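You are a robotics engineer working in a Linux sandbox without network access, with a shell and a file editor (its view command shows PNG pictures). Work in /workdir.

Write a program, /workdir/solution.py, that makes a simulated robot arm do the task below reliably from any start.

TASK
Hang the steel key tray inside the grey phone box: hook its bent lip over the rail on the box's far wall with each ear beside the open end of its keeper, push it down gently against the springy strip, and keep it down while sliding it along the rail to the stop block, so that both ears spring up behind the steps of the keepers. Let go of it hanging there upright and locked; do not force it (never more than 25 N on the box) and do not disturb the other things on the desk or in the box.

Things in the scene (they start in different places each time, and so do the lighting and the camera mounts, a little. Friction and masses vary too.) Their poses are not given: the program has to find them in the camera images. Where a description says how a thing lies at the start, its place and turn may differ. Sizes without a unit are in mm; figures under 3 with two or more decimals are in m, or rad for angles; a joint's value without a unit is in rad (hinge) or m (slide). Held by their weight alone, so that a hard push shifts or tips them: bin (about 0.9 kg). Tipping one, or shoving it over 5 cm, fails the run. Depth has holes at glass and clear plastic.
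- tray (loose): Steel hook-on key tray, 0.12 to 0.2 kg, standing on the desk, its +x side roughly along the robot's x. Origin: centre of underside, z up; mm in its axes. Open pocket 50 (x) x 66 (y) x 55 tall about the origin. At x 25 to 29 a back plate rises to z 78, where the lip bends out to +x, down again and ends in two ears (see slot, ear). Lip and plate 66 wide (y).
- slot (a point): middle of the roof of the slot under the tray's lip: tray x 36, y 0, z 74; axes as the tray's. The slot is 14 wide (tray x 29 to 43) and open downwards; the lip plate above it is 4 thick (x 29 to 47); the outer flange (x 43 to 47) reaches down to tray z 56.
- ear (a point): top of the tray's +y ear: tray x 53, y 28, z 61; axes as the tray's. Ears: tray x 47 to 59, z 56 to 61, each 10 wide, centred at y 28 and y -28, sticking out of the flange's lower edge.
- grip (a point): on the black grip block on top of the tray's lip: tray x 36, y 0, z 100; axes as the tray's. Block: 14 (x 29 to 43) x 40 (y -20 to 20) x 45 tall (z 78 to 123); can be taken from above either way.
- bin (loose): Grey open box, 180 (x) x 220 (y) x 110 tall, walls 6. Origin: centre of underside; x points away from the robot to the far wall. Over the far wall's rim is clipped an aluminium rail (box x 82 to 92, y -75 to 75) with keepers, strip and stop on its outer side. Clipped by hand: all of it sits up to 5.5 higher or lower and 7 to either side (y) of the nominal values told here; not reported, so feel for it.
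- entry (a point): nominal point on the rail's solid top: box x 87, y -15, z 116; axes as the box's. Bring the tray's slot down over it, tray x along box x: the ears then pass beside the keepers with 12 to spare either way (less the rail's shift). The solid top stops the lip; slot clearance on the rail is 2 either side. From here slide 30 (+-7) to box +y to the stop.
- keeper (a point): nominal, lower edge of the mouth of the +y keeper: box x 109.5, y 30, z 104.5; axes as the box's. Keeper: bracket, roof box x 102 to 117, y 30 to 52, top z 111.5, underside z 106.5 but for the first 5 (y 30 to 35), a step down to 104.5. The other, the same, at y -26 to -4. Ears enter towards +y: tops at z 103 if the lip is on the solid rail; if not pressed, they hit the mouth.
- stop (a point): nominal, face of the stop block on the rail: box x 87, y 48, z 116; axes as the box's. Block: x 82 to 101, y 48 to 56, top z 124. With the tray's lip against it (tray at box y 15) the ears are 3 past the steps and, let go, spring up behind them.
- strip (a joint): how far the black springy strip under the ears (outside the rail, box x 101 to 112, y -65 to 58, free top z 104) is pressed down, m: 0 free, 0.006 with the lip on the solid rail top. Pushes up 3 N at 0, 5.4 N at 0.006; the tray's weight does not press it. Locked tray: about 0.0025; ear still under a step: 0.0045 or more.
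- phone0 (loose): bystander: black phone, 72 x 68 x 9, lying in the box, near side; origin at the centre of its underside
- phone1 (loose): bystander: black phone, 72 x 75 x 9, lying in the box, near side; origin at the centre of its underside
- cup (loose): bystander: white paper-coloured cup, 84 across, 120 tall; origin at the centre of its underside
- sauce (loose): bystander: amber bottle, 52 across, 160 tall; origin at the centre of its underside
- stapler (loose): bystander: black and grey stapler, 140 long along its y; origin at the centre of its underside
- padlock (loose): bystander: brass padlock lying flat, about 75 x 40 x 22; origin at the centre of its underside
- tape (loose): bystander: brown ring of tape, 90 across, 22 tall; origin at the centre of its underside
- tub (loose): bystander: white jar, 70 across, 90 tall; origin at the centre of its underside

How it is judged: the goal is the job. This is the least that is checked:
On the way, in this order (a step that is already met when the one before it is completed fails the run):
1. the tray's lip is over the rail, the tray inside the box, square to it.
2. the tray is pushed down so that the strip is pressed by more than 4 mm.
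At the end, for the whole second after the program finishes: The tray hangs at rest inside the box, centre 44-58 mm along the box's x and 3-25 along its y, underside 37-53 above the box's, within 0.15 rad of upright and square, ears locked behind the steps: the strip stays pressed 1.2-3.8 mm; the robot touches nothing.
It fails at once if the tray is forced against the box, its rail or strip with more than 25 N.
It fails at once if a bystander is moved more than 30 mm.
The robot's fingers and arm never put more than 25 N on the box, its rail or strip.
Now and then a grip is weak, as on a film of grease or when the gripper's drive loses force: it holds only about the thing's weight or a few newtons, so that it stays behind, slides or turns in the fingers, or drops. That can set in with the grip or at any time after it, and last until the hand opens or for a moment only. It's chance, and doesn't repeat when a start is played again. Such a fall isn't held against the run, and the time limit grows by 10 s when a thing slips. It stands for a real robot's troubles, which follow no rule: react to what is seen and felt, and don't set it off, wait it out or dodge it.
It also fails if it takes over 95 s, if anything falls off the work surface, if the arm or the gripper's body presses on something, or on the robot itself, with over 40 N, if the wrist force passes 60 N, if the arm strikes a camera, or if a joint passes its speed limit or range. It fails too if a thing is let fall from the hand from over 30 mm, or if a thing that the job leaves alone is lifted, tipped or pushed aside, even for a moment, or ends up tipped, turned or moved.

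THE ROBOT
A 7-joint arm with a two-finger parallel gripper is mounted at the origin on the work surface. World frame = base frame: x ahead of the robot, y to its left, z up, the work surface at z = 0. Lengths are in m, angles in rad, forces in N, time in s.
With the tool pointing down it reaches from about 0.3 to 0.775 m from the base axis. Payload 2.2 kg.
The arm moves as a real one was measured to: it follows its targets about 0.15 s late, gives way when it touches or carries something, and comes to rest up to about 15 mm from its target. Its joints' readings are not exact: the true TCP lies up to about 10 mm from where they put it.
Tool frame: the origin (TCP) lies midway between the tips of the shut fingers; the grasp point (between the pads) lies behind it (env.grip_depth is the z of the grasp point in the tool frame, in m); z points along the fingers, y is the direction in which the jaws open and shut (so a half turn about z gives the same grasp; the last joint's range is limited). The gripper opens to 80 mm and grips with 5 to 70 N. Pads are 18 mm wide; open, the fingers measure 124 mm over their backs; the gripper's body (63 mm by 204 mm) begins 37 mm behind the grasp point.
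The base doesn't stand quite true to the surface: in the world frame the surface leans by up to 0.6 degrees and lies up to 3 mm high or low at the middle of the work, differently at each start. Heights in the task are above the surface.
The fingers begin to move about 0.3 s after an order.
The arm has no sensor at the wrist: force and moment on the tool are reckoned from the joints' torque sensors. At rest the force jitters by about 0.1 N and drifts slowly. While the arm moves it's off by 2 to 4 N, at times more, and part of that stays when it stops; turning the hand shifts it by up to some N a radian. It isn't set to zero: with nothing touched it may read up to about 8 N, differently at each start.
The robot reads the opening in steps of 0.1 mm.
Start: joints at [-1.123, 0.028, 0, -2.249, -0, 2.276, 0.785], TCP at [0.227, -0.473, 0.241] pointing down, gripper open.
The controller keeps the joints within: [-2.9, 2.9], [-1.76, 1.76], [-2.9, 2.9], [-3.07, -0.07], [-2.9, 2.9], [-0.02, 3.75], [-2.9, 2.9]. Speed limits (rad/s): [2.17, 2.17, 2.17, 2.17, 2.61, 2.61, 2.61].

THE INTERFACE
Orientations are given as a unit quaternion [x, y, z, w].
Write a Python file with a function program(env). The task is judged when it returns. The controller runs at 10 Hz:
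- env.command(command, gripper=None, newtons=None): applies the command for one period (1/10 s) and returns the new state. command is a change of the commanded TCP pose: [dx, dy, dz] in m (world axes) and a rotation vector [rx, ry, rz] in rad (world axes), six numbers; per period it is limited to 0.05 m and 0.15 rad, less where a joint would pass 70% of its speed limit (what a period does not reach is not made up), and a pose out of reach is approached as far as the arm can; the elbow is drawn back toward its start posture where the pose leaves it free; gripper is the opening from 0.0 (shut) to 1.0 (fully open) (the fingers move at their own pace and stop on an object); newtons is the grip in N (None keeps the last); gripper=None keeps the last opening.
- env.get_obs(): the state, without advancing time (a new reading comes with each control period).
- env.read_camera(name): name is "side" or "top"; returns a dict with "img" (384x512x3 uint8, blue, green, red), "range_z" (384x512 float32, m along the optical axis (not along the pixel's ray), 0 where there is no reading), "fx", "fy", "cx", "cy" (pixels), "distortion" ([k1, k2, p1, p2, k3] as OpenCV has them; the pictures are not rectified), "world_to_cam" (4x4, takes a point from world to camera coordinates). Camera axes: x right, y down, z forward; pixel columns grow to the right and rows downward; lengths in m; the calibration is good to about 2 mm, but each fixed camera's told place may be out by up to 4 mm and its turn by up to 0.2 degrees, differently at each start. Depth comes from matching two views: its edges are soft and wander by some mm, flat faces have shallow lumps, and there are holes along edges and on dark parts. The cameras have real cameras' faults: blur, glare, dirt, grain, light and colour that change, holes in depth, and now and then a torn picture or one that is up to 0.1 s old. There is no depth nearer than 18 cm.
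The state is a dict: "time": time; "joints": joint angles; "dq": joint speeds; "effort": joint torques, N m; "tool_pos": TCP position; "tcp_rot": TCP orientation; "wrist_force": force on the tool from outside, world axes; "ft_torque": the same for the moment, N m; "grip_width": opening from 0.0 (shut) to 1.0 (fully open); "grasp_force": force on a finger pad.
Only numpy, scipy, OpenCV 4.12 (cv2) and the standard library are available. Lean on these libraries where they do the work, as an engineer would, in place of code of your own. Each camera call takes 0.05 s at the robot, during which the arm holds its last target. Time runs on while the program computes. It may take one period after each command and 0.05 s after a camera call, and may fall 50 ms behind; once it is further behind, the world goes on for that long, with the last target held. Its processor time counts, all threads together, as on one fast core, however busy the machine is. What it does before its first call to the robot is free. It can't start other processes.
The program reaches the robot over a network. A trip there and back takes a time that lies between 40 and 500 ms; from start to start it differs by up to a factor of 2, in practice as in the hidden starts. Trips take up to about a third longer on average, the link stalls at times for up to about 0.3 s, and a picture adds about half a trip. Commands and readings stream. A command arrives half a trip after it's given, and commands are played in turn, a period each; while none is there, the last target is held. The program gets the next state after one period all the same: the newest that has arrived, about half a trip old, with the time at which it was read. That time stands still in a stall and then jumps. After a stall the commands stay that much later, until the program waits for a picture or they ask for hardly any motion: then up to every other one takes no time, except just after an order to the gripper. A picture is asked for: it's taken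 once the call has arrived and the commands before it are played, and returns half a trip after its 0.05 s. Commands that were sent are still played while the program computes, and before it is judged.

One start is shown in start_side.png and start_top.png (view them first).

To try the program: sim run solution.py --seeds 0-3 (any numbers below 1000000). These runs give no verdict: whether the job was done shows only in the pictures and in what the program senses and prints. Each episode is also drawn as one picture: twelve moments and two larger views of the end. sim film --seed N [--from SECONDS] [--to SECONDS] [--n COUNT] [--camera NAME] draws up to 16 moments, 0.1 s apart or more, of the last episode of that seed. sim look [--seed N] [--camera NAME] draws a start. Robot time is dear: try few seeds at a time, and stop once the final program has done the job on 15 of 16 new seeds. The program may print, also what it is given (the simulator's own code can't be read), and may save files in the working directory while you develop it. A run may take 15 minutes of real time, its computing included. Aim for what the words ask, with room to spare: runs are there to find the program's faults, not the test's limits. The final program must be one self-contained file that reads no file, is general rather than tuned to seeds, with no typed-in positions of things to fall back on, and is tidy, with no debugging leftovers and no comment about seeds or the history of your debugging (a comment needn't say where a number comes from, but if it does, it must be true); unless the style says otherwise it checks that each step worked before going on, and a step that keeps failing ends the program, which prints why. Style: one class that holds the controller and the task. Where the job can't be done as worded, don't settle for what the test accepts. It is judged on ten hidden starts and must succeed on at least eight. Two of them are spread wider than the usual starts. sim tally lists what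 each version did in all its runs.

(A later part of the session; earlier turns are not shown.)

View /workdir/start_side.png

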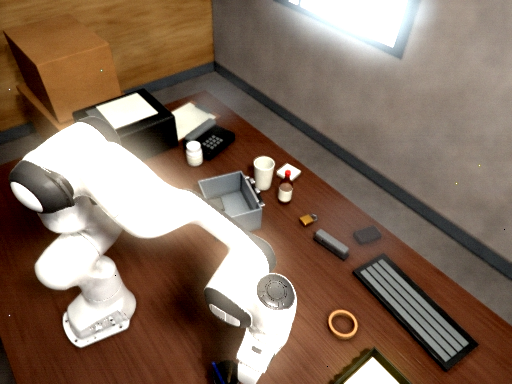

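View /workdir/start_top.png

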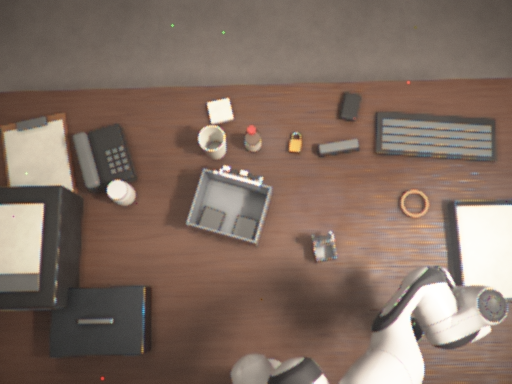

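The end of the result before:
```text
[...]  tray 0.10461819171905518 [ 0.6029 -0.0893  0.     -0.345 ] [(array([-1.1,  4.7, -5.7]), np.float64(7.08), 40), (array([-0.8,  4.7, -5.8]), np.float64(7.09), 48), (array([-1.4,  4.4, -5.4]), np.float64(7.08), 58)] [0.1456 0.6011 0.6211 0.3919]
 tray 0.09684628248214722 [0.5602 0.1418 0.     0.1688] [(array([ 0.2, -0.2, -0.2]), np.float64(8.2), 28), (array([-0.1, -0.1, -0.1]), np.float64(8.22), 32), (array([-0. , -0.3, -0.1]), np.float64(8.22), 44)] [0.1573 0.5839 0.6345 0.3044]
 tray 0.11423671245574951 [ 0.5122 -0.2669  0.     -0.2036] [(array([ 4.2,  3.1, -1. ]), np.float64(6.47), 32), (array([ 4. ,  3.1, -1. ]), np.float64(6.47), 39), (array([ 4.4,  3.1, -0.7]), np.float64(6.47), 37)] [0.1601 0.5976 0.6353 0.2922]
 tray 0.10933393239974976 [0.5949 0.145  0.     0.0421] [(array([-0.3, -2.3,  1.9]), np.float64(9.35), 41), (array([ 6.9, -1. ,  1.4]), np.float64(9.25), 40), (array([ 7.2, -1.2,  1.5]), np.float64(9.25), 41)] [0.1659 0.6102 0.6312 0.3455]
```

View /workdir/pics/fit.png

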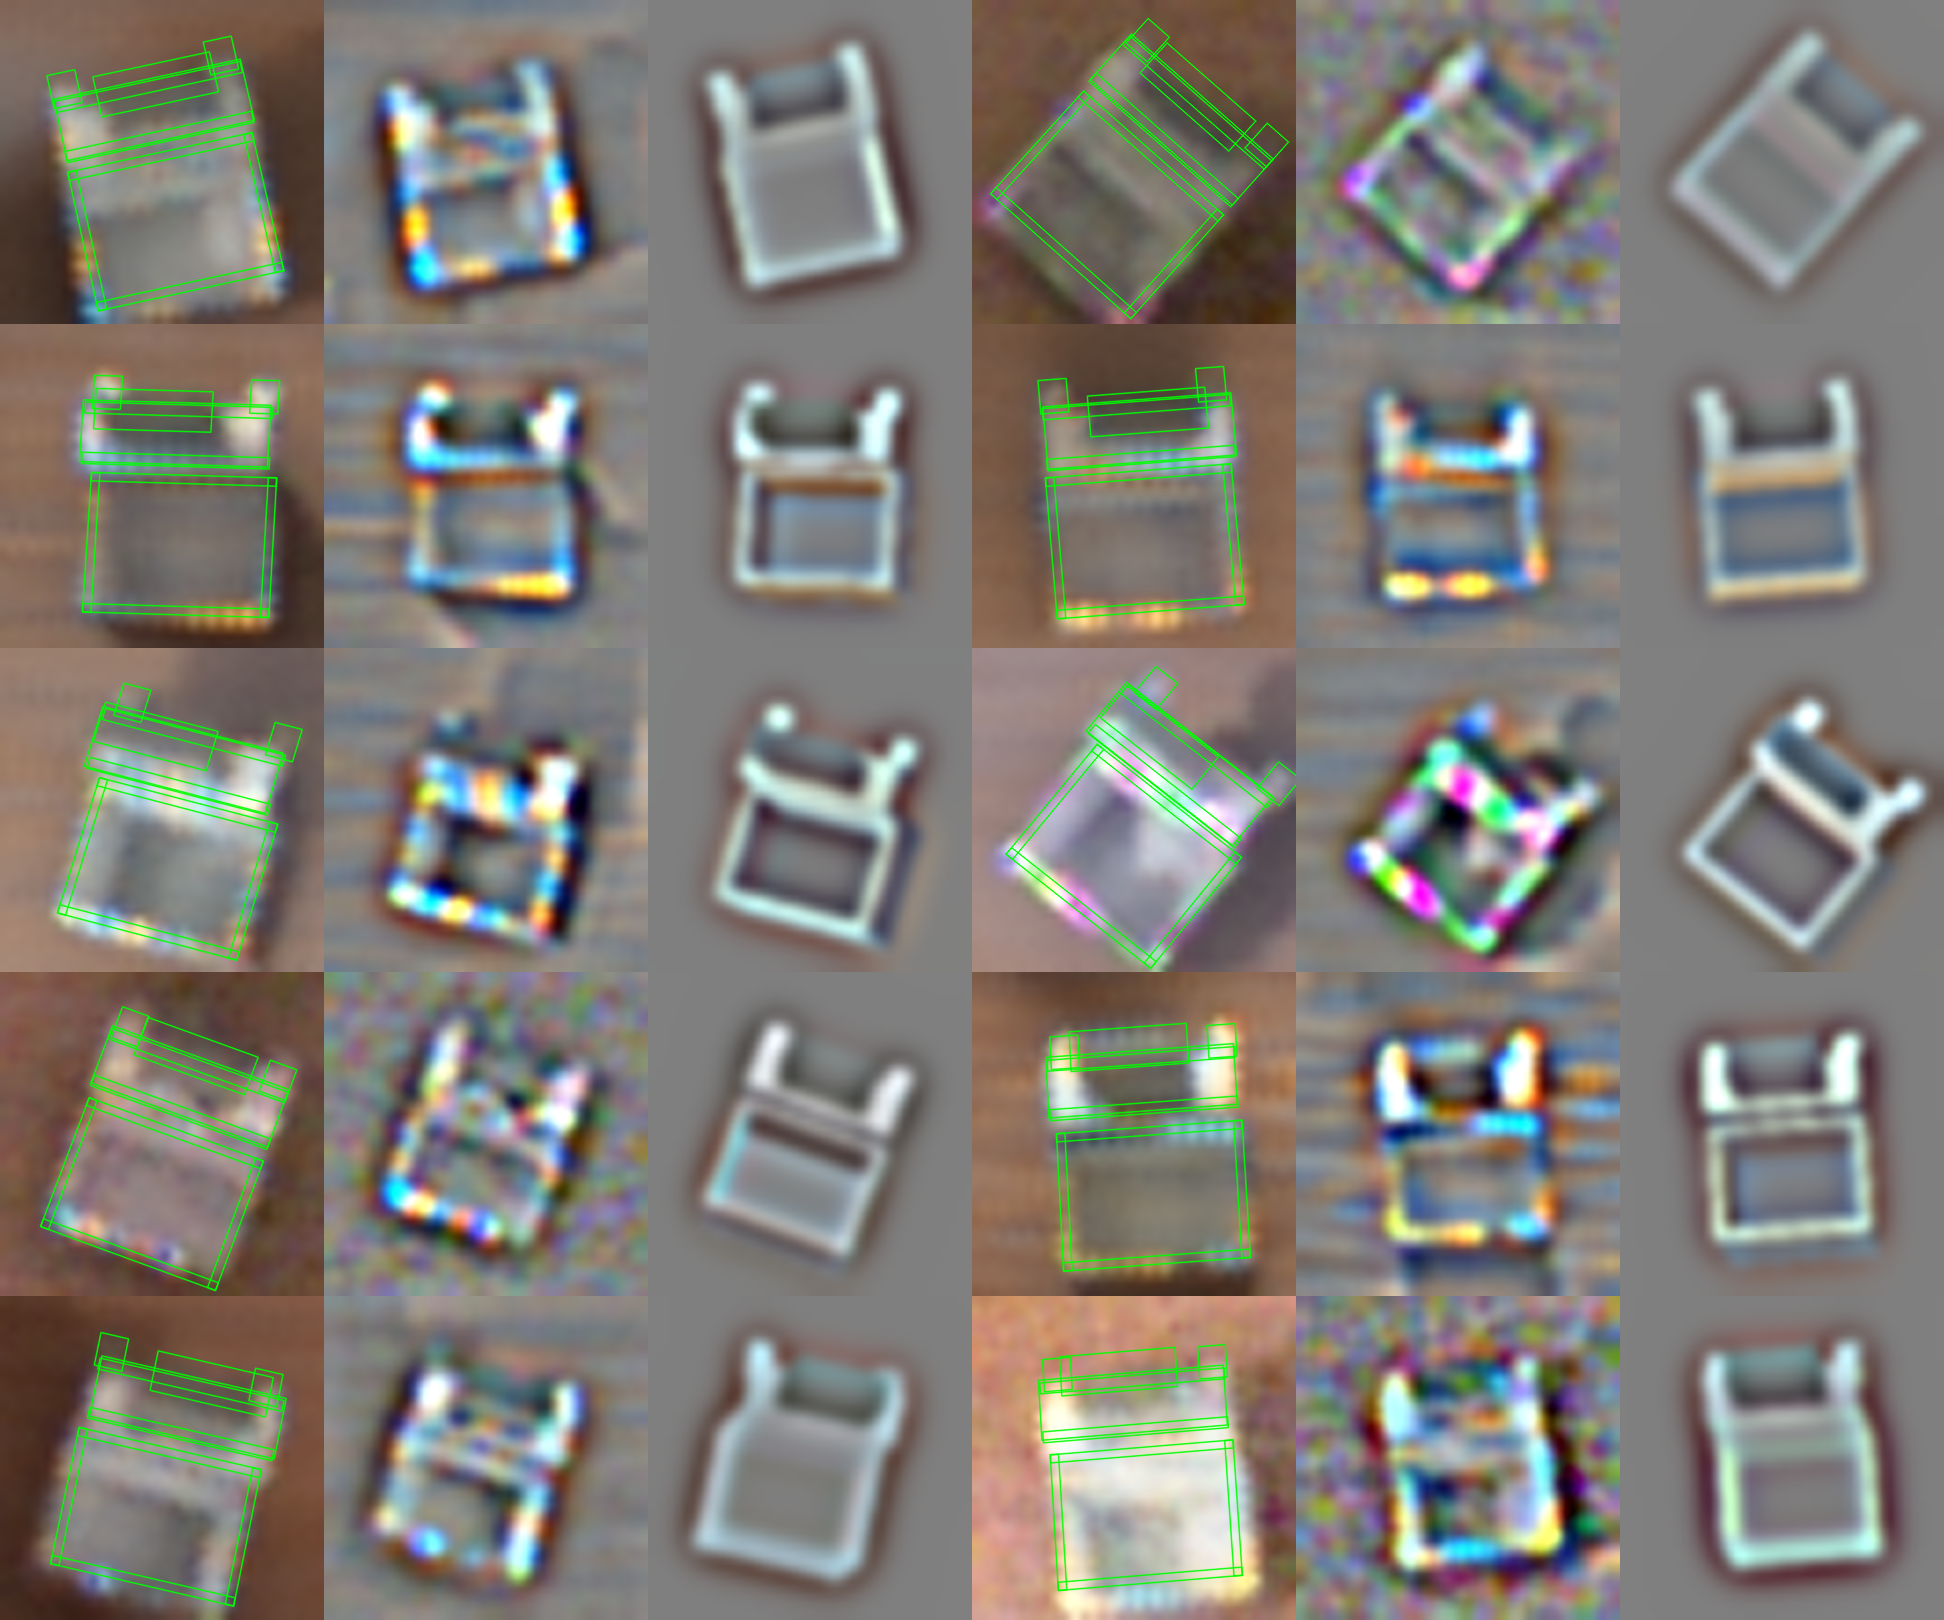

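```bash
cd /workdir; sed -i 's/+ \[3,3,3\])/+ [6,3,3])/' percep.py; cat percep.py > exp1.py; cat >> exp1.py <<'E'
import pickle,os
def program(env):
    p=P();v=p.make_view([env.read_camera('top') for _ in range(3)])
    box,sh,_=p.find_box(v)
    tr=p.fit_tray(v,p.match_heights(v,TRAY,.02,np.radians(np.arange(-90,91,10)))[1])
    print(box,sh,tr,env.get_obs()['time'])
    S=dict(o=env.get_obs());S['p']=S['o']['tool_pos'].copy();S['R']=Rotation.from_quat(S['o']['tcp_rot']);log=[]
    def step(d,r=np.zeros(3),tag='',**k):
        S['o']=env.command(np.r_[d,r],**k);S['p']=S['p']+d;S['R']=Rotation.from_rotvec(r)*S['R']
        log.append(dict(S['o'],cmd=S['p'].copy(),cq=S['R'].as_quat(),tag=tag))
    def wait(n,tag='w',**k):
        for i in range(n):step(np.zeros(3),tag=tag,**k)
    def move(pos,R,T,tag):
        d=pos-S['p'];r=(R*S['R'].inv()).as_rotvec();n=int(T*10);s=np.diff((1-np.cos(np.linspace(0,np.pi,n+1)))/2)
        for a in s:step(d*a,r*a,tag)
    def lin(d,n,tag):
        for i in range(n):step(np.array(d)/n,tag=tag)
    down=lambda yaw:Rotation.from_euler('z',yaw-np.pi/2)*Rotation.from_euler('x',np.pi)
    g=tr[:3]+rot_z(tr[3])@[.036,0,.095]
    move(np.r_[g[:2],.24],down(tr[3]),3,'go');wait(8,gripper=.7)
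    move(g+[0,0,.045],down(tr[3]),1.5,'dn');wait(8)
    for k in range(2):
        lin(g+[0,0,.045]-S['o']['tool_pos'],3,'corr');wait(7)
    lin([0,0,-.045],12,'dn2');wait(7)
    wait(18,'close',gripper=0,newtons=50)
    lin([0,0,-.010],20,'press');wait(6);lin([0,0,.04],20,'up');wait(8)
    for ax in range(3):
        e=np.eye(3)[ax]*.02
        lin(e,20,'+%d'%ax);wait(7);lin(-e,20,'-%d'%ax);wait(7)
    lin([0,0,-.04],30,'press');wait(6);lin([0,0,.01],10,'up');wait(10,'open',gripper=.7)
    pickle.dump(log,open('data/exp1.pkl','wb'))
E
sim run exp1.py --seeds 3-3; cat > show.py <<'E'
import pickle,sys,numpy as np
from scipy.spatial.transform import Rotation as R
np.set_printoptions(precision=1,suppress=True,linewidth=220,formatter={'float':lambda x:'%6.1f'%x})
L=pickle.load(open(sys.argv[1],'rb'))
for l in L[::2]:
    print('%5.2f %-5s'%(l['time'],l['tag']),l['cmd']*1e3,(l['tool_pos']-l['cmd'])*1e3,np.degrees((R.from_quat(l['tcp_rot'])*R.from_quat(l['cq']).inv()).as_rotvec()),l['wrist_force'],'%.1f %.1f'%(l['grip_width']*80,l['grasp_force']))
E
python3 show.py data/exp1.pkl; ls pics
```

```text
seed 3: ran (41.85 s, 0.71 s of it while the program computed)
  peaks (forces smoothed over 0.04 s; joint_speed as a share of its limit): {'wrist_N': 8.4, 'joint_speed': 0.43}
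  printed:
    [ 0.36148056 -0.27758068  0.          0.04475282] 0.0035 [0.46831507 0.24390944 0.         0.00691644] 1.4
seed 3 drawn, picture: /workdir/pics/film_11_3.png
1 run
 1.49 go    [ 228.0 -471.2  239.9] [  -0.8   -2.0    0.0] [   0.0    0.0    0.1] [   1.2    0.7    1.6] 80.0 0.0
 1.70 go    [ 234.1 -455.6  239.9] [  -6.8  -17.6   -0.0] [   0.0    0.0    0.6] [   1.2    0.7    1.6] 80.0 0.0
 1.90 go    [ 245.8 -425.1  239.9] [ -16.2  -44.4   -2.2] [   0.3    0.1    2.0] [   0.8   -0.7    0.5] 80.0 0.0
 2.09 go    [ 262.9 -381.0  239.9] [ -21.3  -68.2   -5.9] [   1.0    0.5    3.4] [   1.0   -1.1   -1.3] 80.0 0.0
 2.29 go    [ 284.4 -325.3  239.9] [ -26.1  -85.6   -5.1] [   1.3    1.0    4.5] [  -0.0   -1.0    0.9] 80.0 0.0
 2.50 go    [ 309.5 -260.4  239.9] [ -29.9  -95.6   -4.2] [   1.5    1.5    5.2] [   1.1   -0.4   -0.1] 80.0 0.0
 2.69 go    [ 337.0 -189.1  239.9] [ -33.7 -106.2   -3.8] [   1.6    1.7    5.9] [   0.3   -1.5   -1.4] 80.0 0.0
 2.90 go    [ 365.8 -114.5  239.9] [ -34.4 -106.8   -3.2] [   1.1    1.7    6.2] [   1.8   -1.3    0.1] 80.0 0.0
 3.08 go    [ 394.6  -39.9  239.9] [ -38.4 -112.4   -2.1] [   0.4    1.4    6.6] [   0.9   -0.2   -0.7] 80.0 0.0
 3.29 go    [ 422.1   31.4  240.0] [ -41.5 -104.4   -1.7] [  -0.3    1.2    6.4] [   0.6   -0.7   -0.8] 80.0 0.0
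 3.47 go    [ 447.2   96.3  240.0] [ -48.8 -106.5    1.9] [  -1.3    0.7    6.3] [   1.9   -0.2   -0.1] 80.0 0.0
 3.70 go    [ 468.7  152.0  240.0] [ -43.8  -82.2    5.9] [  -1.1   -0.3    5.0] [   0.3   -0.7   -0.7] 80.0 0.0
 3.89 go    [ 485.8  196.1  240.0] [ -39.5  -70.8    6.1] [  -1.0   -0.4    4.3] [   1.6    0.1    0.5] 80.0 0.0
 4.09 go    [ 497.5  226.6  240.0] [ -30.3  -52.6    5.4] [  -0.6   -0.6    3.4] [  -0.2   -0.8    1.6] 80.0 0.0
 4.29 go    [ 503.6  242.2  240.0] [ -19.0  -29.5    3.0] [   0.2   -1.0    2.4] [   0.9   -0.1    0.0] 80.0 0.0
 4.49 w     [ 504.3  244.2  240.0] [  -7.6   -7.6    0.3] [   0.9   -1.0    1.5] [   0.5   -0.6    1.5] 80.0 0.0
 4.67 w     [ 504.3  244.2  240.0] [  -2.7   -0.1   -1.7] [   1.0   -0.7    1.0] [   1.0    0.3    0.4] 80.0 0.0
 4.90 w     [ 504.3  244.2  240.0] [  -1.0   -0.4   -2.5] [   0.7   -0.6    0.9] [   0.2    0.5    0.7] 77.2 0.0
 5.09 w     [ 504.3  244.2  240.0] [  -0.4   -0.6   -3.2] [   0.4   -0.7    0.9] [   0.8    0.2    0.3] 59.6 0.0
 5.30 dn    [ 504.3  244.2  238.9] [   0.4   -0.8   -2.6] [   0.2   -0.8    0.9] [   0.8    0.7   -0.1] 56.1 0.0
 5.50 dn    [ 504.3  244.2  230.5] [   0.9   -1.1    5.4] [  -0.1   -0.8    0.9] [   1.2    0.2   -0.1] 56.0 0.0
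 5.68 dn    [ 504.3  244.2  215.0] [   0.9   -1.6   19.7] [  -0.3   -0.8    0.9] [   1.8    0.2    0.3] 56.0 0.0
 5.88 dn    [ 504.3  244.2  195.2] [  -1.0   -2.4   31.0] [  -0.7   -0.0    0.9] [   2.0   -0.2   -0.8] 56.0 0.0
 6.09 dn    [ 504.3  244.2  174.5] [  -3.6   -3.3   32.8] [  -0.9    1.2    0.9] [   1.8    0.8    0.5] 56.0 0.0
 6.29 dn    [ 504.3  244.2  156.5] [  -3.9   -2.8   29.2] [  -0.6    1.5    0.9] [   2.9   -1.3    1.3] 56.0 0.0
 6.50 dn    [ 504.3  244.2  144.3] [  -3.9   -2.4   20.6] [  -0.5    1.6    0.8] [   1.6   -0.0    0.8] 56.0 0.0
 6.70 dn    [ 504.3  244.2  140.0] [  -3.6   -2.1    9.4] [  -0.4    1.6    0.8] [   1.5    0.1    1.3] 56.0 0.0
 6.89 w     [ 504.3  244.2  140.0] [  -2.9   -1.9    1.1] [  -0.5    1.5    0.8] [   0.8   -0.1   -0.0] 56.0 0.0
 7.09 w     [ 504.3  244.2  140.0] [  -2.4   -2.0   -0.3] [  -0.7    1.4    0.9] [   0.4   -0.8    0.7] 56.0 0.0
 7.30 w     [ 504.3  244.2  140.0] [  -2.2   -2.3   -0.6] [  -0.9    1.2    0.9] [   0.6   -0.9    0.5] 56.0 0.0
 7.50 w     [ 504.3  244.2  140.0] [  -1.9   -2.6   -0.9] [  -1.1    1.1    0.9] [   0.5   -1.1    0.2] 56.0 0.0
 7.69 corr  [ 505.6  245.9  140.6] [  -3.1   -4.4   -1.7] [  -1.2    1.1    0.9] [   0.7   -1.0    0.4] 56.0 0.0
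 7.90 w     [ 506.3  246.8  140.9] [  -3.8   -4.9   -2.2] [  -1.2    1.0    0.8] [   0.8   -1.2    0.2] 56.0 0.0
 8.09 w     [ 506.3  246.8  140.9] [  -3.9   -3.7   -2.2] [  -1.1    0.9    0.7] [   0.8   -1.0    0.4] 56.0 0.0
 8.30 w     [ 506.3  246.8  140.9] [  -3.8   -3.4   -2.2] [  -1.2    0.9    0.6] [   0.9   -1.3    0.1] 56.0 0.0
 8.50 w     [ 506.3  246.8  140.9] [  -3.7   -3.5   -2.3] [  -1.2    0.9    0.5] [   0.8   -1.4   -0.1] 56.0 0.0
 8.68 corr  [ 507.4  247.4  141.8] [  -4.9   -4.0   -3.2] [  -1.2    0.9    0.4] [   0.9   -1.1   -0.3] 56.0 0.0
 8.89 w     [ 508.0  247.7  142.3] [  -5.1   -4.1   -3.4] [  -1.2    0.9    0.3] [   0.9   -0.8   -0.4] 56.0 0.0
 9.09 w     [ 508.0  247.7  142.3] [  -3.7   -3.4   -2.2] [  -1.1    0.7    0.2] [   1.0   -0.3   -0.5] 56.0 0.0
 9.28 w     [ 508.0  247.7  142.3] [  -3.4   -3.2   -2.0] [  -1.1    0.7    0.1] [   0.9   -0.5   -0.2] 56.0 0.0
 9.49 w     [ 508.0  247.7  142.3] [  -3.5   -3.2   -2.1] [  -1.1    0.7    0.0] [   0.7   -0.5   -0.3] 56.0 0.0
 9.69 dn2   [ 508.0  247.7  134.8] [  -3.5   -3.2    5.4] [  -1.2    0.7   -0.1] [   0.8   -0.4   -0.2] 56.0 0.0
 9.90 dn2   [ 508.0  247.7  127.3] [  -3.6   -3.3   12.5] [  -1.2    0.7   -0.1] [   0.9   -0.5    0.4] 56.0 0.0
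10.10 dn2   [ 508.0  247.7  119.8] [  -4.2   -3.5   14.1] [  -1.3    0.9   -0.1] [   1.5    0.3    0.1] 56.0 0.0
10.29 dn2   [ 508.0  247.7  112.3] [  -4.2   -3.4   12.9] [  -1.3    1.0   -0.2] [   1.7   -1.6   -0.0] 56.0 0.0
10.48 dn2   [ 508.0  247.7  104.8] [  -4.0   -3.3   13.3] [  -1.3    1.0   -0.2] [  -0.1   -0.7   -0.2] 56.0 0.0
10.69 dn2   [ 508.0  247.7   97.3] [  -4.1   -3.2   13.3] [  -1.3    1.0   -0.2] [   1.2   -0.8   -0.8] 56.0 0.0
10.89 w     [ 508.0  247.7   97.3] [  -4.2   -3.2    5.7] [  -1.2    1.0   -0.2] [   1.3   -0.5    0.3] 56.0 0.0
11.08 w     [ 508.0  247.7   97.3] [  -4.2   -3.2   -0.2] [  -1.2    1.0   -0.3] [   1.8   -0.5   -0.4] 56.0 0.0
11.30 w     [ 508.0  247.7   97.3] [  -4.0   -3.1   -0.5] [  -1.2    0.9   -0.3] [   1.6   -0.7   -0.2] 56.0 0.0
11.49 close [ 508.0  247.7   97.3] [  -4.0   -3.0   -0.5] [  -1.2    0.9   -0.4] [   1.5   -0.6   -0.3] 56.0 0.0
11.69 close [ 508.0  247.7   97.3] [  -4.0   -3.0   -0.5] [  -1.2    0.9   -0.4] [   1.5   -0.5   -0.3] 56.0 0.0
11.90 close [ 508.0  247.7   97.3] [  -4.0   -3.0   -0.6] [  -1.2    0.9   -0.4] [   1.4   -0.5   -0.4] 55.2 0.0
12.10 close [ 508.0  247.7   97.3] [  -4.0   -3.0   -0.6] [  -1.2    0.9   -0.5] [   1.4   -0.5   -0.4] 37.9 0.0
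12.30 close [ 508.0  247.7   97.3] [  -3.9   -3.0   -0.5] [  -1.2    0.9   -0.5] [   2.0   -0.5   -0.7] 18.0 0.1
12.50 close [ 508.0  247.7   97.3] [  -3.8   -3.0   -0.7] [  -1.2    0.9   -0.5] [   1.3   -0.9   -0.6] 13.7 49.0
12.70 close [ 508.0  247.7   97.3] [  -3.8   -3.0   -0.7] [  -1.2    0.9   -0.6] [   1.3   -0.8   -0.6] 13.7 49.0
12.88 close [ 508.0  247.7   97.3] [  -3.9   -3.0   -0.7] [  -1.2    0.9   -0.6] [   1.3   -0.8   -0.4] 13.7 49.0
13.10 close [ 508.0  247.7   97.3] [  -3.9   -3.0   -0.7] [  -1.2    0.9   -0.6] [   1.3   -0.8   -0.2] 13.7 49.0
13.28 press [ 508.0  247.7   96.8] [  -3.9   -3.0   -0.2] [  -1.2    0.9   -0.6] [   1.4   -0.8    0.0] 13.7 49.0
13.47 press [ 508.0  247.7   95.8] [  -3.9   -3.0    0.8] [  -1.2    0.9   -0.6] [   1.3   -0.8    0.1] 13.7 49.0
13.70 press [ 508.0  247.7   94.8] [  -3.9   -3.0    1.8] [  -1.2    0.9   -0.6] [   1.4   -0.7    0.3] 13.7 49.0
13.90 press [ 508.0  247.7   93.8] [  -3.9   -3.0    2.8] [  -1.2    0.9   -0.6] [   1.3   -0.7    0.5] 13.7 49.0
14.10 press [ 508.0  247.7   92.8] [  -3.8   -3.0    3.8] [  -1.2    0.9   -0.6] [   1.3   -0.6    1.1] 13.7 49.0
14.30 press [ 508.0  247.7   91.8] [  -3.8   -3.0    4.7] [  -1.2    0.9   -0.6] [   1.1   -0.8    2.0] 13.7 49.0
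14.48 press [ 508.0  247.7   90.8] [  -3.8   -3.0    5.7] [  -1.2    0.9   -0.6] [   1.0   -0.8    2.8] 13.7 49.0
14.69 press [ 508.0  247.7   89.8] [  -3.7   -3.0    6.7] [  -1.2    0.8   -0.6] [   0.6   -0.8    3.8] 13.7 49.0
14.90 press [ 508.0  247.7   88.8] [  -3.7   -3.1    7.6] [  -1.2    0.8   -0.6] [   0.3   -1.0    4.8] 13.7 49.0
14.93 press [ 508.0  247.7   87.8] [  -3.7   -3.1    8.6] [  -1.2    0.8   -0.6] [   0.4   -1.0    4.9] 13.7 48.9
15.30 w     [ 508.0  247.7   87.3] [  -3.6   -3.1    9.1] [  -1.2    0.8   -0.6] [   0.2   -1.2    6.1] 13.7 48.9
15.47 w     [ 508.0  247.7   87.3] [  -3.6   -3.1    9.1] [  -1.2    0.8   -0.6] [   0.1   -1.3    6.9] 13.7 48.9
15.68 w     [ 508.0  247.7   87.3] [  -3.6   -3.1    9.1] [  -1.2    0.8   -0.6] [   0.1   -1.4    7.5] 13.7 48.9
15.90 up    [ 508.0  247.7   89.3] [  -3.6   -3.1    7.1] [  -1.2    0.8   -0.6] [   0.1   -1.4    7.6] 13.7 48.9
16.09 up    [ 508.0  247.7   93.3] [  -3.6   -3.1    3.1] [  -1.2    0.8   -0.6] [   0.1   -1.4    7.5] 13.7 48.9
16.30 up    [ 508.0  247.7   97.3] [  -3.5   -3.0   -0.9] [  -1.2    0.8   -0.6] [  -0.1   -1.6    6.7] 13.7 48.9
16.49 up    [ 508.0  247.7  101.3] [  -3.4   -2.9   -4.8] [  -1.2    0.8   -0.6] [  -0.2   -1.5    3.8] 13.7 48.9
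16.69 up    [ 508.0  247.7  105.3] [  -3.3   -2.6   -8.7] [  -1.1    0.8   -0.5] [   0.6   -0.7   -1.2] 13.7 49.0
16.88 up    [ 508.0  247.7  109.3] [  -2.5   -2.2  -12.0] [  -1.1    0.7   -0.5] [   0.4   -0.6   -2.3] 13.7 49.0
17.09 up    [ 508.0  247.7  113.3] [  -0.8   -1.5  -12.7] [  -0.9    0.4   -0.6] [   1.4   -0.0   -1.3] 13.7 49.0
17.29 up    [ 508.0  247.7  117.3] [   0.8   -0.7  -12.5] [  -0.8   -0.0   -0.6] [   2.3    0.2   -0.9] 13.7 49.0
17.50 up    [ 508.0  247.7  121.3] [   2.1   -0.0  -12.6] [  -0.6   -0.4   -0.6] [   1.4    0.4   -1.3] 13.7 49.0
17.69 up    [ 508.0  247.7  125.3] [   3.4    0.6  -13.1] [  -0.4   -0.7   -0.6] [   1.7    0.3   -1.0] 13.7 49.0
17.90 w     [ 508.0  247.7  127.3] [   3.8    0.7  -11.1] [  -0.4   -0.8   -0.6] [   2.3    0.4   -1.2] 13.7 49.0
18.10 w     [ 508.0  247.7  127.3] [   3.8    0.7   -7.1] [  -0.4   -0.8   -0.6] [   1.9   -0.1   -0.9] 13.7 49.0
18.29 w     [ 508.0  247.7  127.3] [   3.6    0.7   -6.2] [  -0.4   -0.8   -0.6] [   2.8   -1.0   -0.7] 13.7 49.0
18.48 w     [ 508.0  247.7  127.3] [   3.6    0.6   -6.2] [  -0.4   -0.8   -0.6] [   3.0   -1.2   -0.8] 13.7 49.0
18.69 +0    [ 509.0  247.7  127.3] [   2.6    0.6   -6.2] [  -0.4   -0.8   -0.6] [   3.0   -1.1   -0.8] 13.7 49.0
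18.89 +0    [ 511.0  247.7  127.3] [   0.6    0.6   -6.2] [  -0.4   -0.8   -0.6] [   2.9   -1.1   -0.7] 13.7 49.0
19.07 +0    [ 513.0  247.7  127.3] [  -1.1   -0.1   -6.2] [  -0.5   -0.8   -0.6] [   3.0   -1.2   -0.9] 13.7 49.0
19.29 +0    [ 515.0  247.7  127.3] [  -2.5   -0.9   -6.1] [  -0.5   -0.8   -0.6] [   2.3   -1.4   -0.5] 13.7 49.0
19.50 +0    [ 517.0  247.7  127.3] [  -3.0   -1.0   -5.0] [  -0.4   -1.0   -0.6] [   2.2   -1.6   -0.9] 13.7 49.0
19.70 +0    [ 519.0  247.7  127.3] [  -3.6   -1.2   -4.0] [  -0.4   -1.0   -0.6] [   2.4   -1.3   -0.5] 13.7 49.0
19.90 +0    [ 521.0  247.7  127.3] [  -4.4   -1.5   -2.9] [  -0.4   -1.1   -0.6] [   2.8   -0.9   -0.2] 13.7 49.0
20.10 +0    [ 523.0  247.7  127.3] [  -5.1   -1.8   -1.8] [  -0.4   -1.1   -0.6] [   2.0   -0.5   -0.5] 13.7 49.0
20.29 +0    [ 525.0  247.7  127.3] [  -5.5   -1.8   -1.5] [  -0.4   -1.1   -0.6] [   1.2   -0.8   -0.6] 13.7 49.0
20.50 +0    [ 527.0  247.7  127.3] [  -5.4   -1.7   -1.7] [  -0.4   -1.1   -0.6] [   1.2   -0.2   -1.4] 13.7 49.0
20.70 w     [ 528.0  247.7  127.3] [  -4.4   -1.6   -1.7] [  -0.4   -1.1   -0.6] [   1.1   -0.4   -0.9] 13.7 49.0
20.89 w     [ 528.0  247.7  127.3] [  -2.6   -1.6   -1.7] [  -0.5   -1.1   -0.6] [   1.5   -0.6   -1.3] 13.7 49.0
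21.10 w     [ 528.0  247.7  127.3] [  -2.2   -1.5   -2.0] [  -0.5   -1.1   -0.6] [   1.4   -0.4   -1.2] 13.7 49.0
21.27 w     [ 528.0  247.7  127.3] [  -2.2   -1.5   -2.0] [  -0.5   -1.1   -0.6] [   1.4   -0.5   -1.2] 13.7 49.0
21.50 -0    [ 526.0  247.7  127.3] [  -0.2   -1.5   -2.0] [  -0.5   -1.1   -0.6] [   1.4   -0.5   -1.2] 13.7 49.0
21.68 -0    [ 524.0  247.7  127.3] [   1.7   -1.5   -2.1] [  -0.5   -1.1   -0.6] [   1.4   -0.5   -1.1] 13.7 49.0
21.89 -0    [ 522.0  247.7  127.3] [   3.4   -1.7   -2.2] [  -0.5   -1.0   -0.6] [   1.7   -0.4   -0.8] 13.7 49.0
22.09 -0    [ 520.0  247.7  127.3] [   5.0   -1.6   -2.4] [  -0.6   -0.9   -0.5] [   1.7   -0.3   -1.1] 13.7 49.0
22.30 -0    [ 518.0  247.7  127.3] [   6.1   -0.9   -2.7] [  -0.6   -0.8   -0.4] [   2.2   -0.1   -0.5] 13.7 49.0
22.49 -0    [ 516.0  247.7  127.3] [   6.5   -0.7   -3.8] [  -0.7   -0.7   -0.4] [   1.4   -0.3   -0.4] 13.7 49.0
22.70 -0    [ 514.0  247.7  127.3] [   7.0   -0.5   -4.9] [  -0.7   -0.5   -0.3] [   1.5   -0.3   -0.4] 13.7 49.0
22.88 -0    [ 512.0  247.7  127.3] [   7.6   -0.3   -5.8] [  -0.8   -0.4   -0.2] [   2.0   -0.0   -0.6] 13.7 49.0
23.09 -0    [ 510.0  247.7  127.3] [   8.0   -0.0   -6.8] [  -0.8   -0.3   -0.2] [   2.9   -0.3   -0.6] 13.7 49.0
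23.30 -0    [ 508.0  247.7  127.3] [   8.0   -0.0   -7.0] [  -0.9   -0.2   -0.1] [   3.5    0.4   -1.0] 13.7 49.0
23.50 w     [ 508.0  247.7  127.3] [   5.8   -0.1   -6.7] [  -0.9   -0.1   -0.0] [   3.2   -0.2   -1.6] 13.7 49.0
23.70 w     [ 508.0  247.7  127.3] [   4.3   -0.3   -6.4] [  -0.9   -0.0    0.0] [   2.8    0.1   -1.6] 13.7 49.0
23.88 w     [ 508.0  247.7  127.3] [   4.3   -0.3   -6.3] [  -0.9   -0.0    0.0] [   2.7    0.1   -1.5] 13.7 49.0
24.08 +1    [ 508.0  248.7  127.3] [   4.3   -1.3   -6.3] [  -0.9   -0.0    0.0] [   2.8    0.2   -1.4] 13.7 49.0
24.27 +1    [ 508.0  250.7  127.3] [   4.2   -3.3   -6.3] [  -0.9   -0.0    0.0] [   2.6    0.2   -1.4] 13.7 49.0
24.50 +1    [ 508.0  252.7  127.3] [   3.6   -3.9   -6.4] [  -0.9   -0.0    0.1] [   2.8   -0.2   -1.5] 13.7 49.0
24.68 +1    [ 508.0  254.7  127.3] [   2.7   -4.2   -6.3] [  -0.9   -0.0    0.3] [   2.4   -0.0   -1.3] 13.7 49.0
24.89 +1    [ 508.0  256.7  127.3] [   1.9   -4.6   -6.4] [  -0.8    0.0    0.4] [   2.0   -0.3   -1.8] 13.7 49.0
25.10 +1    [ 508.0  258.7  127.3] [   1.1   -4.9   -6.4] [  -0.8    0.0    0.6] [   1.7    0.6   -1.4] 13.7 49.0
25.30 +1    [ 508.0  260.7  127.3] [   0.3   -5.3   -6.4] [  -0.8    0.0    0.7] [   2.0    0.5   -1.6] 13.7 49.0
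25.49 +1    [ 508.0  262.7  127.3] [  -0.3   -5.6   -6.2] [  -0.8    0.0    0.8] [   1.8    0.1   -1.6] 13.7 49.0
25.69 +1    [ 508.0  264.7  127.3] [  -0.5   -5.7   -5.6] [  -0.7   -0.0    1.0] [   1.7   -0.6   -1.4] 13.7 49.0
25.90 +1    [ 508.0  266.7  127.3] [  -0.7   -5.7   -5.1] [  -0.6   -0.1    1.1] [   1.7   -0.6   -1.0] 13.7 49.0
26.10 w     [ 508.0  267.7  127.3] [  -1.0   -4.7   -4.5] [  -0.5   -0.2    1.2] [   1.9    0.0   -1.9] 13.7 49.0
26.29 w     [ 508.0  267.7  127.3] [  -1.3   -3.0   -4.1] [  -0.5   -0.2    1.3] [   1.6    0.2   -2.0] 13.7 49.0
26.50 w     [ 508.0  267.7  127.3] [  -1.3   -2.6   -4.0] [  -0.5   -0.2    1.4] [   1.6    0.2   -1.9] 13.7 49.0
26.69 w     [ 508.0  267.7  127.3] [  -1.3   -2.6   -4.0] [  -0.5   -0.2    1.4] [   1.7    0.2   -1.9] 13.7 49.0
26.90 -1    [ 508.0  265.7  127.3] [  -1.3   -0.6   -4.0] [  -0.5   -0.2    1.4] [   1.6    0.1   -1.9] 13.7 49.0
27.10 -1    [ 508.0  263.7  127.3] [  -1.2    1.1   -4.0] [  -0.5   -0.2    1.3] [   1.6    0.2   -1.8] 13.7 49.0
27.29 -1    [ 508.0  261.7  127.3] [  -0.4    1.7   -4.0] [  -0.5   -0.2    1.2] [   1.4   -0.6   -2.1] 13.7 49.0
27.50 -1    [ 508.0  259.7  127.3] [   0.3    2.2   -4.0] [  -0.6   -0.3    1.1] [   0.7   -0.5   -2.4] 13.7 49.0
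27.70 -1    [ 508.0  257.7  127.3] [   1.0    2.8   -4.0] [  -0.6   -0.3    0.9] [   1.0   -1.2   -2.8] 13.7 49.0
27.88 -1    [ 508.0  255.7  127.3] [   1.7    3.5   -4.0] [  -0.7   -0.3    0.8] [   1.1   -1.9   -2.4] 13.7 49.0
28.10 -1    [ 508.0  253.7  127.3] [   2.3    3.9   -4.1] [  -0.7   -0.3    0.6] [   0.4   -1.7   -2.2] 13.7 49.0
28.27 -1    [ 508.0  251.7  127.3] [   2.4    4.4   -4.5] [  -0.8   -0.3    0.5] [   1.0   -1.8   -2.0] 13.7 49.0
28.50 -1    [ 508.0  249.7  127.3] [   2.6    4.5   -5.1] [  -0.9   -0.2    0.3] [   1.5   -1.1   -1.9] 13.7 49.0
28.69 -1    [ 508.0  247.7  127.3] [   2.8    4.7   -5.6] [  -0.9   -0.2    0.2] [   1.9   -0.5   -1.8] 13.7 49.0
28.89 w     [ 508.0  247.7  127.3] [   3.1    2.8   -6.1] [  -1.0   -0.1    0.0] [   2.3   -0.3   -2.3] 13.7 49.0
29.10 w     [ 508.0  247.7  127.3] [   3.2    1.7   -6.4] [  -1.0   -0.1   -0.1] [   2.3   -0.6   -1.8] 13.7 49.0
29.29 w     [ 508.0  247.7  127.3] [   3.2    1.7   -6.4] [  -1.0   -0.1   -0.1] [   2.0   -0.4   -1.9] 13.7 49.0
29.49 +2    [ 508.0  247.7  128.3] [   3.2    1.7   -7.4] [  -1.0   -0.1   -0.1] [   2.2   -0.4   -1.8] 13.7 49.0
29.68 +2    [ 508.0  247.7  130.3] [   3.2    1.7   -9.3] [  -1.0   -0.1   -0.1] [   2.4   -0.5   -1.7] 13.7 49.0
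29.90 +2    [ 508.0  247.7  132.3] [   3.7    2.0   -9.8] [  -0.9   -0.2   -0.1] [   2.2   -0.4   -1.0] 13.7 49.0
30.09 +2    [ 508.0  247.7  134.3] [   4.3    2.3   -9.6] [  -0.8   -0.4   -0.1] [   2.4   -0.7   -0.5] 13.7 49.0
30.29 +2    [ 508.0  247.7  136.3] [   4.6    2.4   -9.8] [  -0.7   -0.5   -0.1] [   2.2   -0.9   -1.1] 13.7 49.0
30.50 +2    [ 508.0  247.7  138.3] [   5.0    2.6   -9.8] [  -0.7   -0.7   -0.1] [   2.2   -1.2   -1.8] 13.7 49.0
30.70 +2    [ 508.0  247.7  140.3] [   5.1    2.7   -9.9] [  -0.6   -0.8   -0.1] [   1.9   -0.8   -1.6] 13.7 49.0
30.89 +2    [ 508.0  247.7  142.3] [   5.1    2.7   -9.9] [  -0.6   -0.8   -0.1] [   1.7   -0.6   -0.8] 13.7 49.0
31.10 +2    [ 508.0  247.7  144.3] [   5.0    2.6   -9.8] [  -0.6   -0.8   -0.1] [   2.1   -0.3   -1.1] 13.7 49.0
31.28 +2    [ 508.0  247.7  146.3] [   4.9    2.6   -9.9] [  -0.6   -0.8   -0.1] [   1.9   -0.4   -1.3] 13.7 49.0
31.50 w     [ 508.0  247.7  147.3] [   4.8    2.5   -8.8] [  -0.6   -0.8   -0.1] [   2.0   -0.3   -1.3] 13.7 49.0
31.69 w     [ 508.0  247.7  147.3] [   4.8    2.5   -6.9] [  -0.6   -0.8   -0.1] [   1.8   -0.5   -1.1] 13.7 49.0
31.88 w     [ 508.0  247.7  147.3] [   4.7    2.5   -6.4] [  -0.6   -0.7   -0.1] [   1.8   -0.9   -1.0] 13.7 49.0
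32.10 w     [ 508.0  247.7  147.3] [   4.7    2.4   -6.4] [  -0.6   -0.7   -0.1] [   1.9   -0.8   -1.1] 13.7 49.0
32.29 -2    [ 508.0  247.7  145.3] [   4.7    2.4   -4.4] [  -0.6   -0.7   -0.1] [   1.8   -0.8   -1.2] 13.7 49.0
32.50 -2    [ 508.0  247.7  143.3] [   4.2    2.2   -2.8] [  -0.7   -0.7   -0.1] [   1.7   -0.9   -1.2] 13.7 49.0
32.69 -2    [ 508.0  247.7  141.3] [   3.2    1.7   -1.8] [  -0.7   -0.6   -0.1] [   1.4   -1.1   -0.9] 13.7 49.0
32.90 -2    [ 508.0  247.7  139.3] [   2.1    1.2   -0.8] [  -0.8   -0.4   -0.1] [   2.1   -1.0   -0.6] 13.7 49.0
33.10 -2    [ 508.0  247.7  137.3] [   1.1    0.7    0.3] [  -0.9   -0.3   -0.1] [   2.1   -0.1    0.1] 13.7 49.0
33.30 -2    [ 508.0  247.7  135.3] [   0.1    0.2    1.3] [  -0.9   -0.2   -0.1] [   2.3    0.2   -0.5] 13.7 49.0
33.50 -2    [ 508.0  247.7  133.3] [  -0.7   -0.2    2.0] [  -1.0   -0.0   -0.1] [   1.7   -0.6   -1.0] 13.7 49.0
33.69 -2    [ 508.0  247.7  131.3] [  -1.3   -0.5    2.0] [  -1.1    0.1   -0.1] [   1.2    0.1   -1.6] 13.7 49.0
33.89 -2    [ 508.0  247.7  129.3] [  -1.9   -0.8    2.1] [  -1.2    0.3   -0.1] [   1.5    0.1   -1.5] 13.7 49.0
34.09 -2    [ 508.0  247.7  127.3] [  -2.5   -1.1    2.2] [  -1.3    0.5   -0.1] [   2.0    0.2   -1.7] 13.7 49.0
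34.30 w     [ 508.0  247.7  127.3] [  -3.1   -1.5    0.3] [  -1.3    0.7   -0.1] [   2.4    0.3   -1.6] 13.7 49.0
34.50 w     [ 508.0  247.7  127.3] [  -3.5   -1.7   -0.9] [  -1.4    0.8   -0.1] [   2.3    0.7   -1.6] 13.7 49.0
34.69 w     [ 508.0  247.7  127.3] [  -3.5   -1.7   -0.9] [  -1.4    0.8   -0.1] [   2.4    0.6   -1.6] 13.7 49.0
34.88 press [ 508.0  247.7  125.9] [  -3.5   -1.7    0.4] [  -1.4    0.8   -0.1] [   2.4    0.7   -1.5] 13.7 49.0
35.08 press [ 508.0  247.7  123.3] [  -3.5   -1.7    3.0] [  -1.4    0.8   -0.1] [   2.4    0.7   -1.5] 13.7 49.0
35.30 press [ 508.0  247.7  120.6] [  -4.1   -1.9    3.9] [  -1.5    0.9   -0.1] [   1.6    0.2   -1.3] 13.7 49.0
35.50 press [ 508.0  247.7  117.9] [  -4.2   -2.0    3.5] [  -1.5    1.0   -0.1] [   1.4   -0.3   -0.7] 13.7 49.0
35.69 press [ 508.0  247.7  115.3] [  -4.1   -2.0    3.5] [  -1.5    1.0   -0.1] [   2.3   -0.5   -0.1] 13.7 49.0
35.90 press [ 508.0  247.7  112.6] [  -4.1   -2.0    3.5] [  -1.5    1.0   -0.1] [   2.7   -0.6   -0.5] 13.7 49.0
36.08 press [ 508.0  247.7  109.9] [  -4.1   -1.9    3.8] [  -1.5    1.0   -0.1] [   2.3   -0.5   -1.2] 13.7 49.0
36.30 press [ 508.0  247.7  107.3] [  -4.1   -1.9    3.5] [  -1.5    1.0   -0.1] [   1.2   -0.4   -1.0] 13.7 49.0
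36.50 press [ 508.0  247.7  104.6] [  -4.1   -1.9    3.5] [  -1.5    1.0   -0.1] [   1.2    0.1   -0.8] 13.7 49.0
36.69 press [ 508.0  247.7  101.9] [  -4.1   -1.9    3.6] [  -1.5    1.0   -0.1] [   1.6    0.0   -0.8] 13.7 49.0
36.89 press [ 508.0  247.7   99.3] [  -4.2   -1.9    3.6] [  -1.5    1.0   -0.1] [   1.5   -0.8   -0.9] 13.7 49.0
37.08 press [ 508.0  247.7   96.6] [  -4.2   -2.0    3.8] [  -1.5    1.0   -0.1] [   2.2    0.0   -0.6] 13.7 49.0
37.29 press [ 508.0  247.7   93.9] [  -4.3   -2.0    3.7] [  -1.5    1.0   -0.1] [   2.4   -0.2   -0.2] 13.7 49.0
37.50 press [ 508.0  247.7   91.3] [  -4.0   -2.0    5.3] [  -1.5    0.9   -0.1] [   2.1   -0.6    2.5] 13.7 49.0
37.69 press [ 508.0  247.7   88.6] [  -4.0   -2.0    7.9] [  -1.5    0.9   -0.1] [   1.8   -1.3    4.8] 13.7 49.0
37.89 w     [ 508.0  247.7   87.3] [  -3.9   -2.1    9.1] [  -1.5    0.9   -0.1] [   1.2   -1.4    7.4] 13.7 48.9
38.10 w     [ 508.0  247.7   87.3] [  -3.8   -2.1    9.1] [  -1.4    0.9   -0.1] [   0.6   -1.6    9.3] 13.7 48.9
38.30 w     [ 508.0  247.7   87.3] [  -3.8   -2.1    9.1] [  -1.4    0.9   -0.1] [   0.7   -1.8    9.3] 13.7 48.9
38.49 up    [ 508.0  247.7   88.3] [  -3.8   -2.1    8.1] [  -1.4    0.9   -0.1] [   0.7   -1.8    9.3] 13.7 48.9
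38.68 up    [ 508.0  247.7   90.3] [  -3.8   -2.1    6.1] [  -1.4    0.9   -0.1] [   0.7   -1.8    9.3] 13.7 48.9
38.90 up    [ 508.0  247.7   92.3] [  -3.8   -2.1    4.1] [  -1.4    0.9   -0.1] [   0.6   -1.8    9.2] 13.7 48.9
39.09 up    [ 508.0  247.7   94.3] [  -3.8   -2.1    2.1] [  -1.4    0.9   -0.1] [   0.6   -1.8    9.2] 13.7 48.9
39.27 up    [ 508.0  247.7   96.3] [  -3.7   -2.1    0.1] [  -1.4    0.9   -0.1] [   0.5   -1.5    8.1] 13.7 48.9
39.49 open  [ 508.0  247.7   97.3] [  -3.7   -2.1   -0.8] [  -1.4    0.8   -0.1] [   0.6   -1.1    6.2] 13.7 48.9
39.70 open  [ 508.0  247.7   97.3] [  -3.7   -2.1   -0.8] [  -1.4    0.8   -0.1] [   0.8   -0.8    5.1] 13.7 48.9
39.90 open  [ 508.0  247.7   97.3] [  -3.7   -2.1   -0.8] [  -1.4    0.8   -0.1] [   1.5   -0.4    1.1] 15.9 0.1
40.08 open  [ 508.0  247.7   97.3] [  -3.7   -2.1   -0.8] [  -1.4    0.8   -0.1] [   1.8   -0.4    1.5] 32.5 0.0
40.29 open  [ 508.0  247.7   97.3] [  -3.6   -2.1   -0.8] [  -1.4    0.8   -0.1] [   1.6   -0.5    1.3] 52.9 0.0
all_side.png
all_top.png
box.png
film_11_3.png
fit.png
tray.png
```

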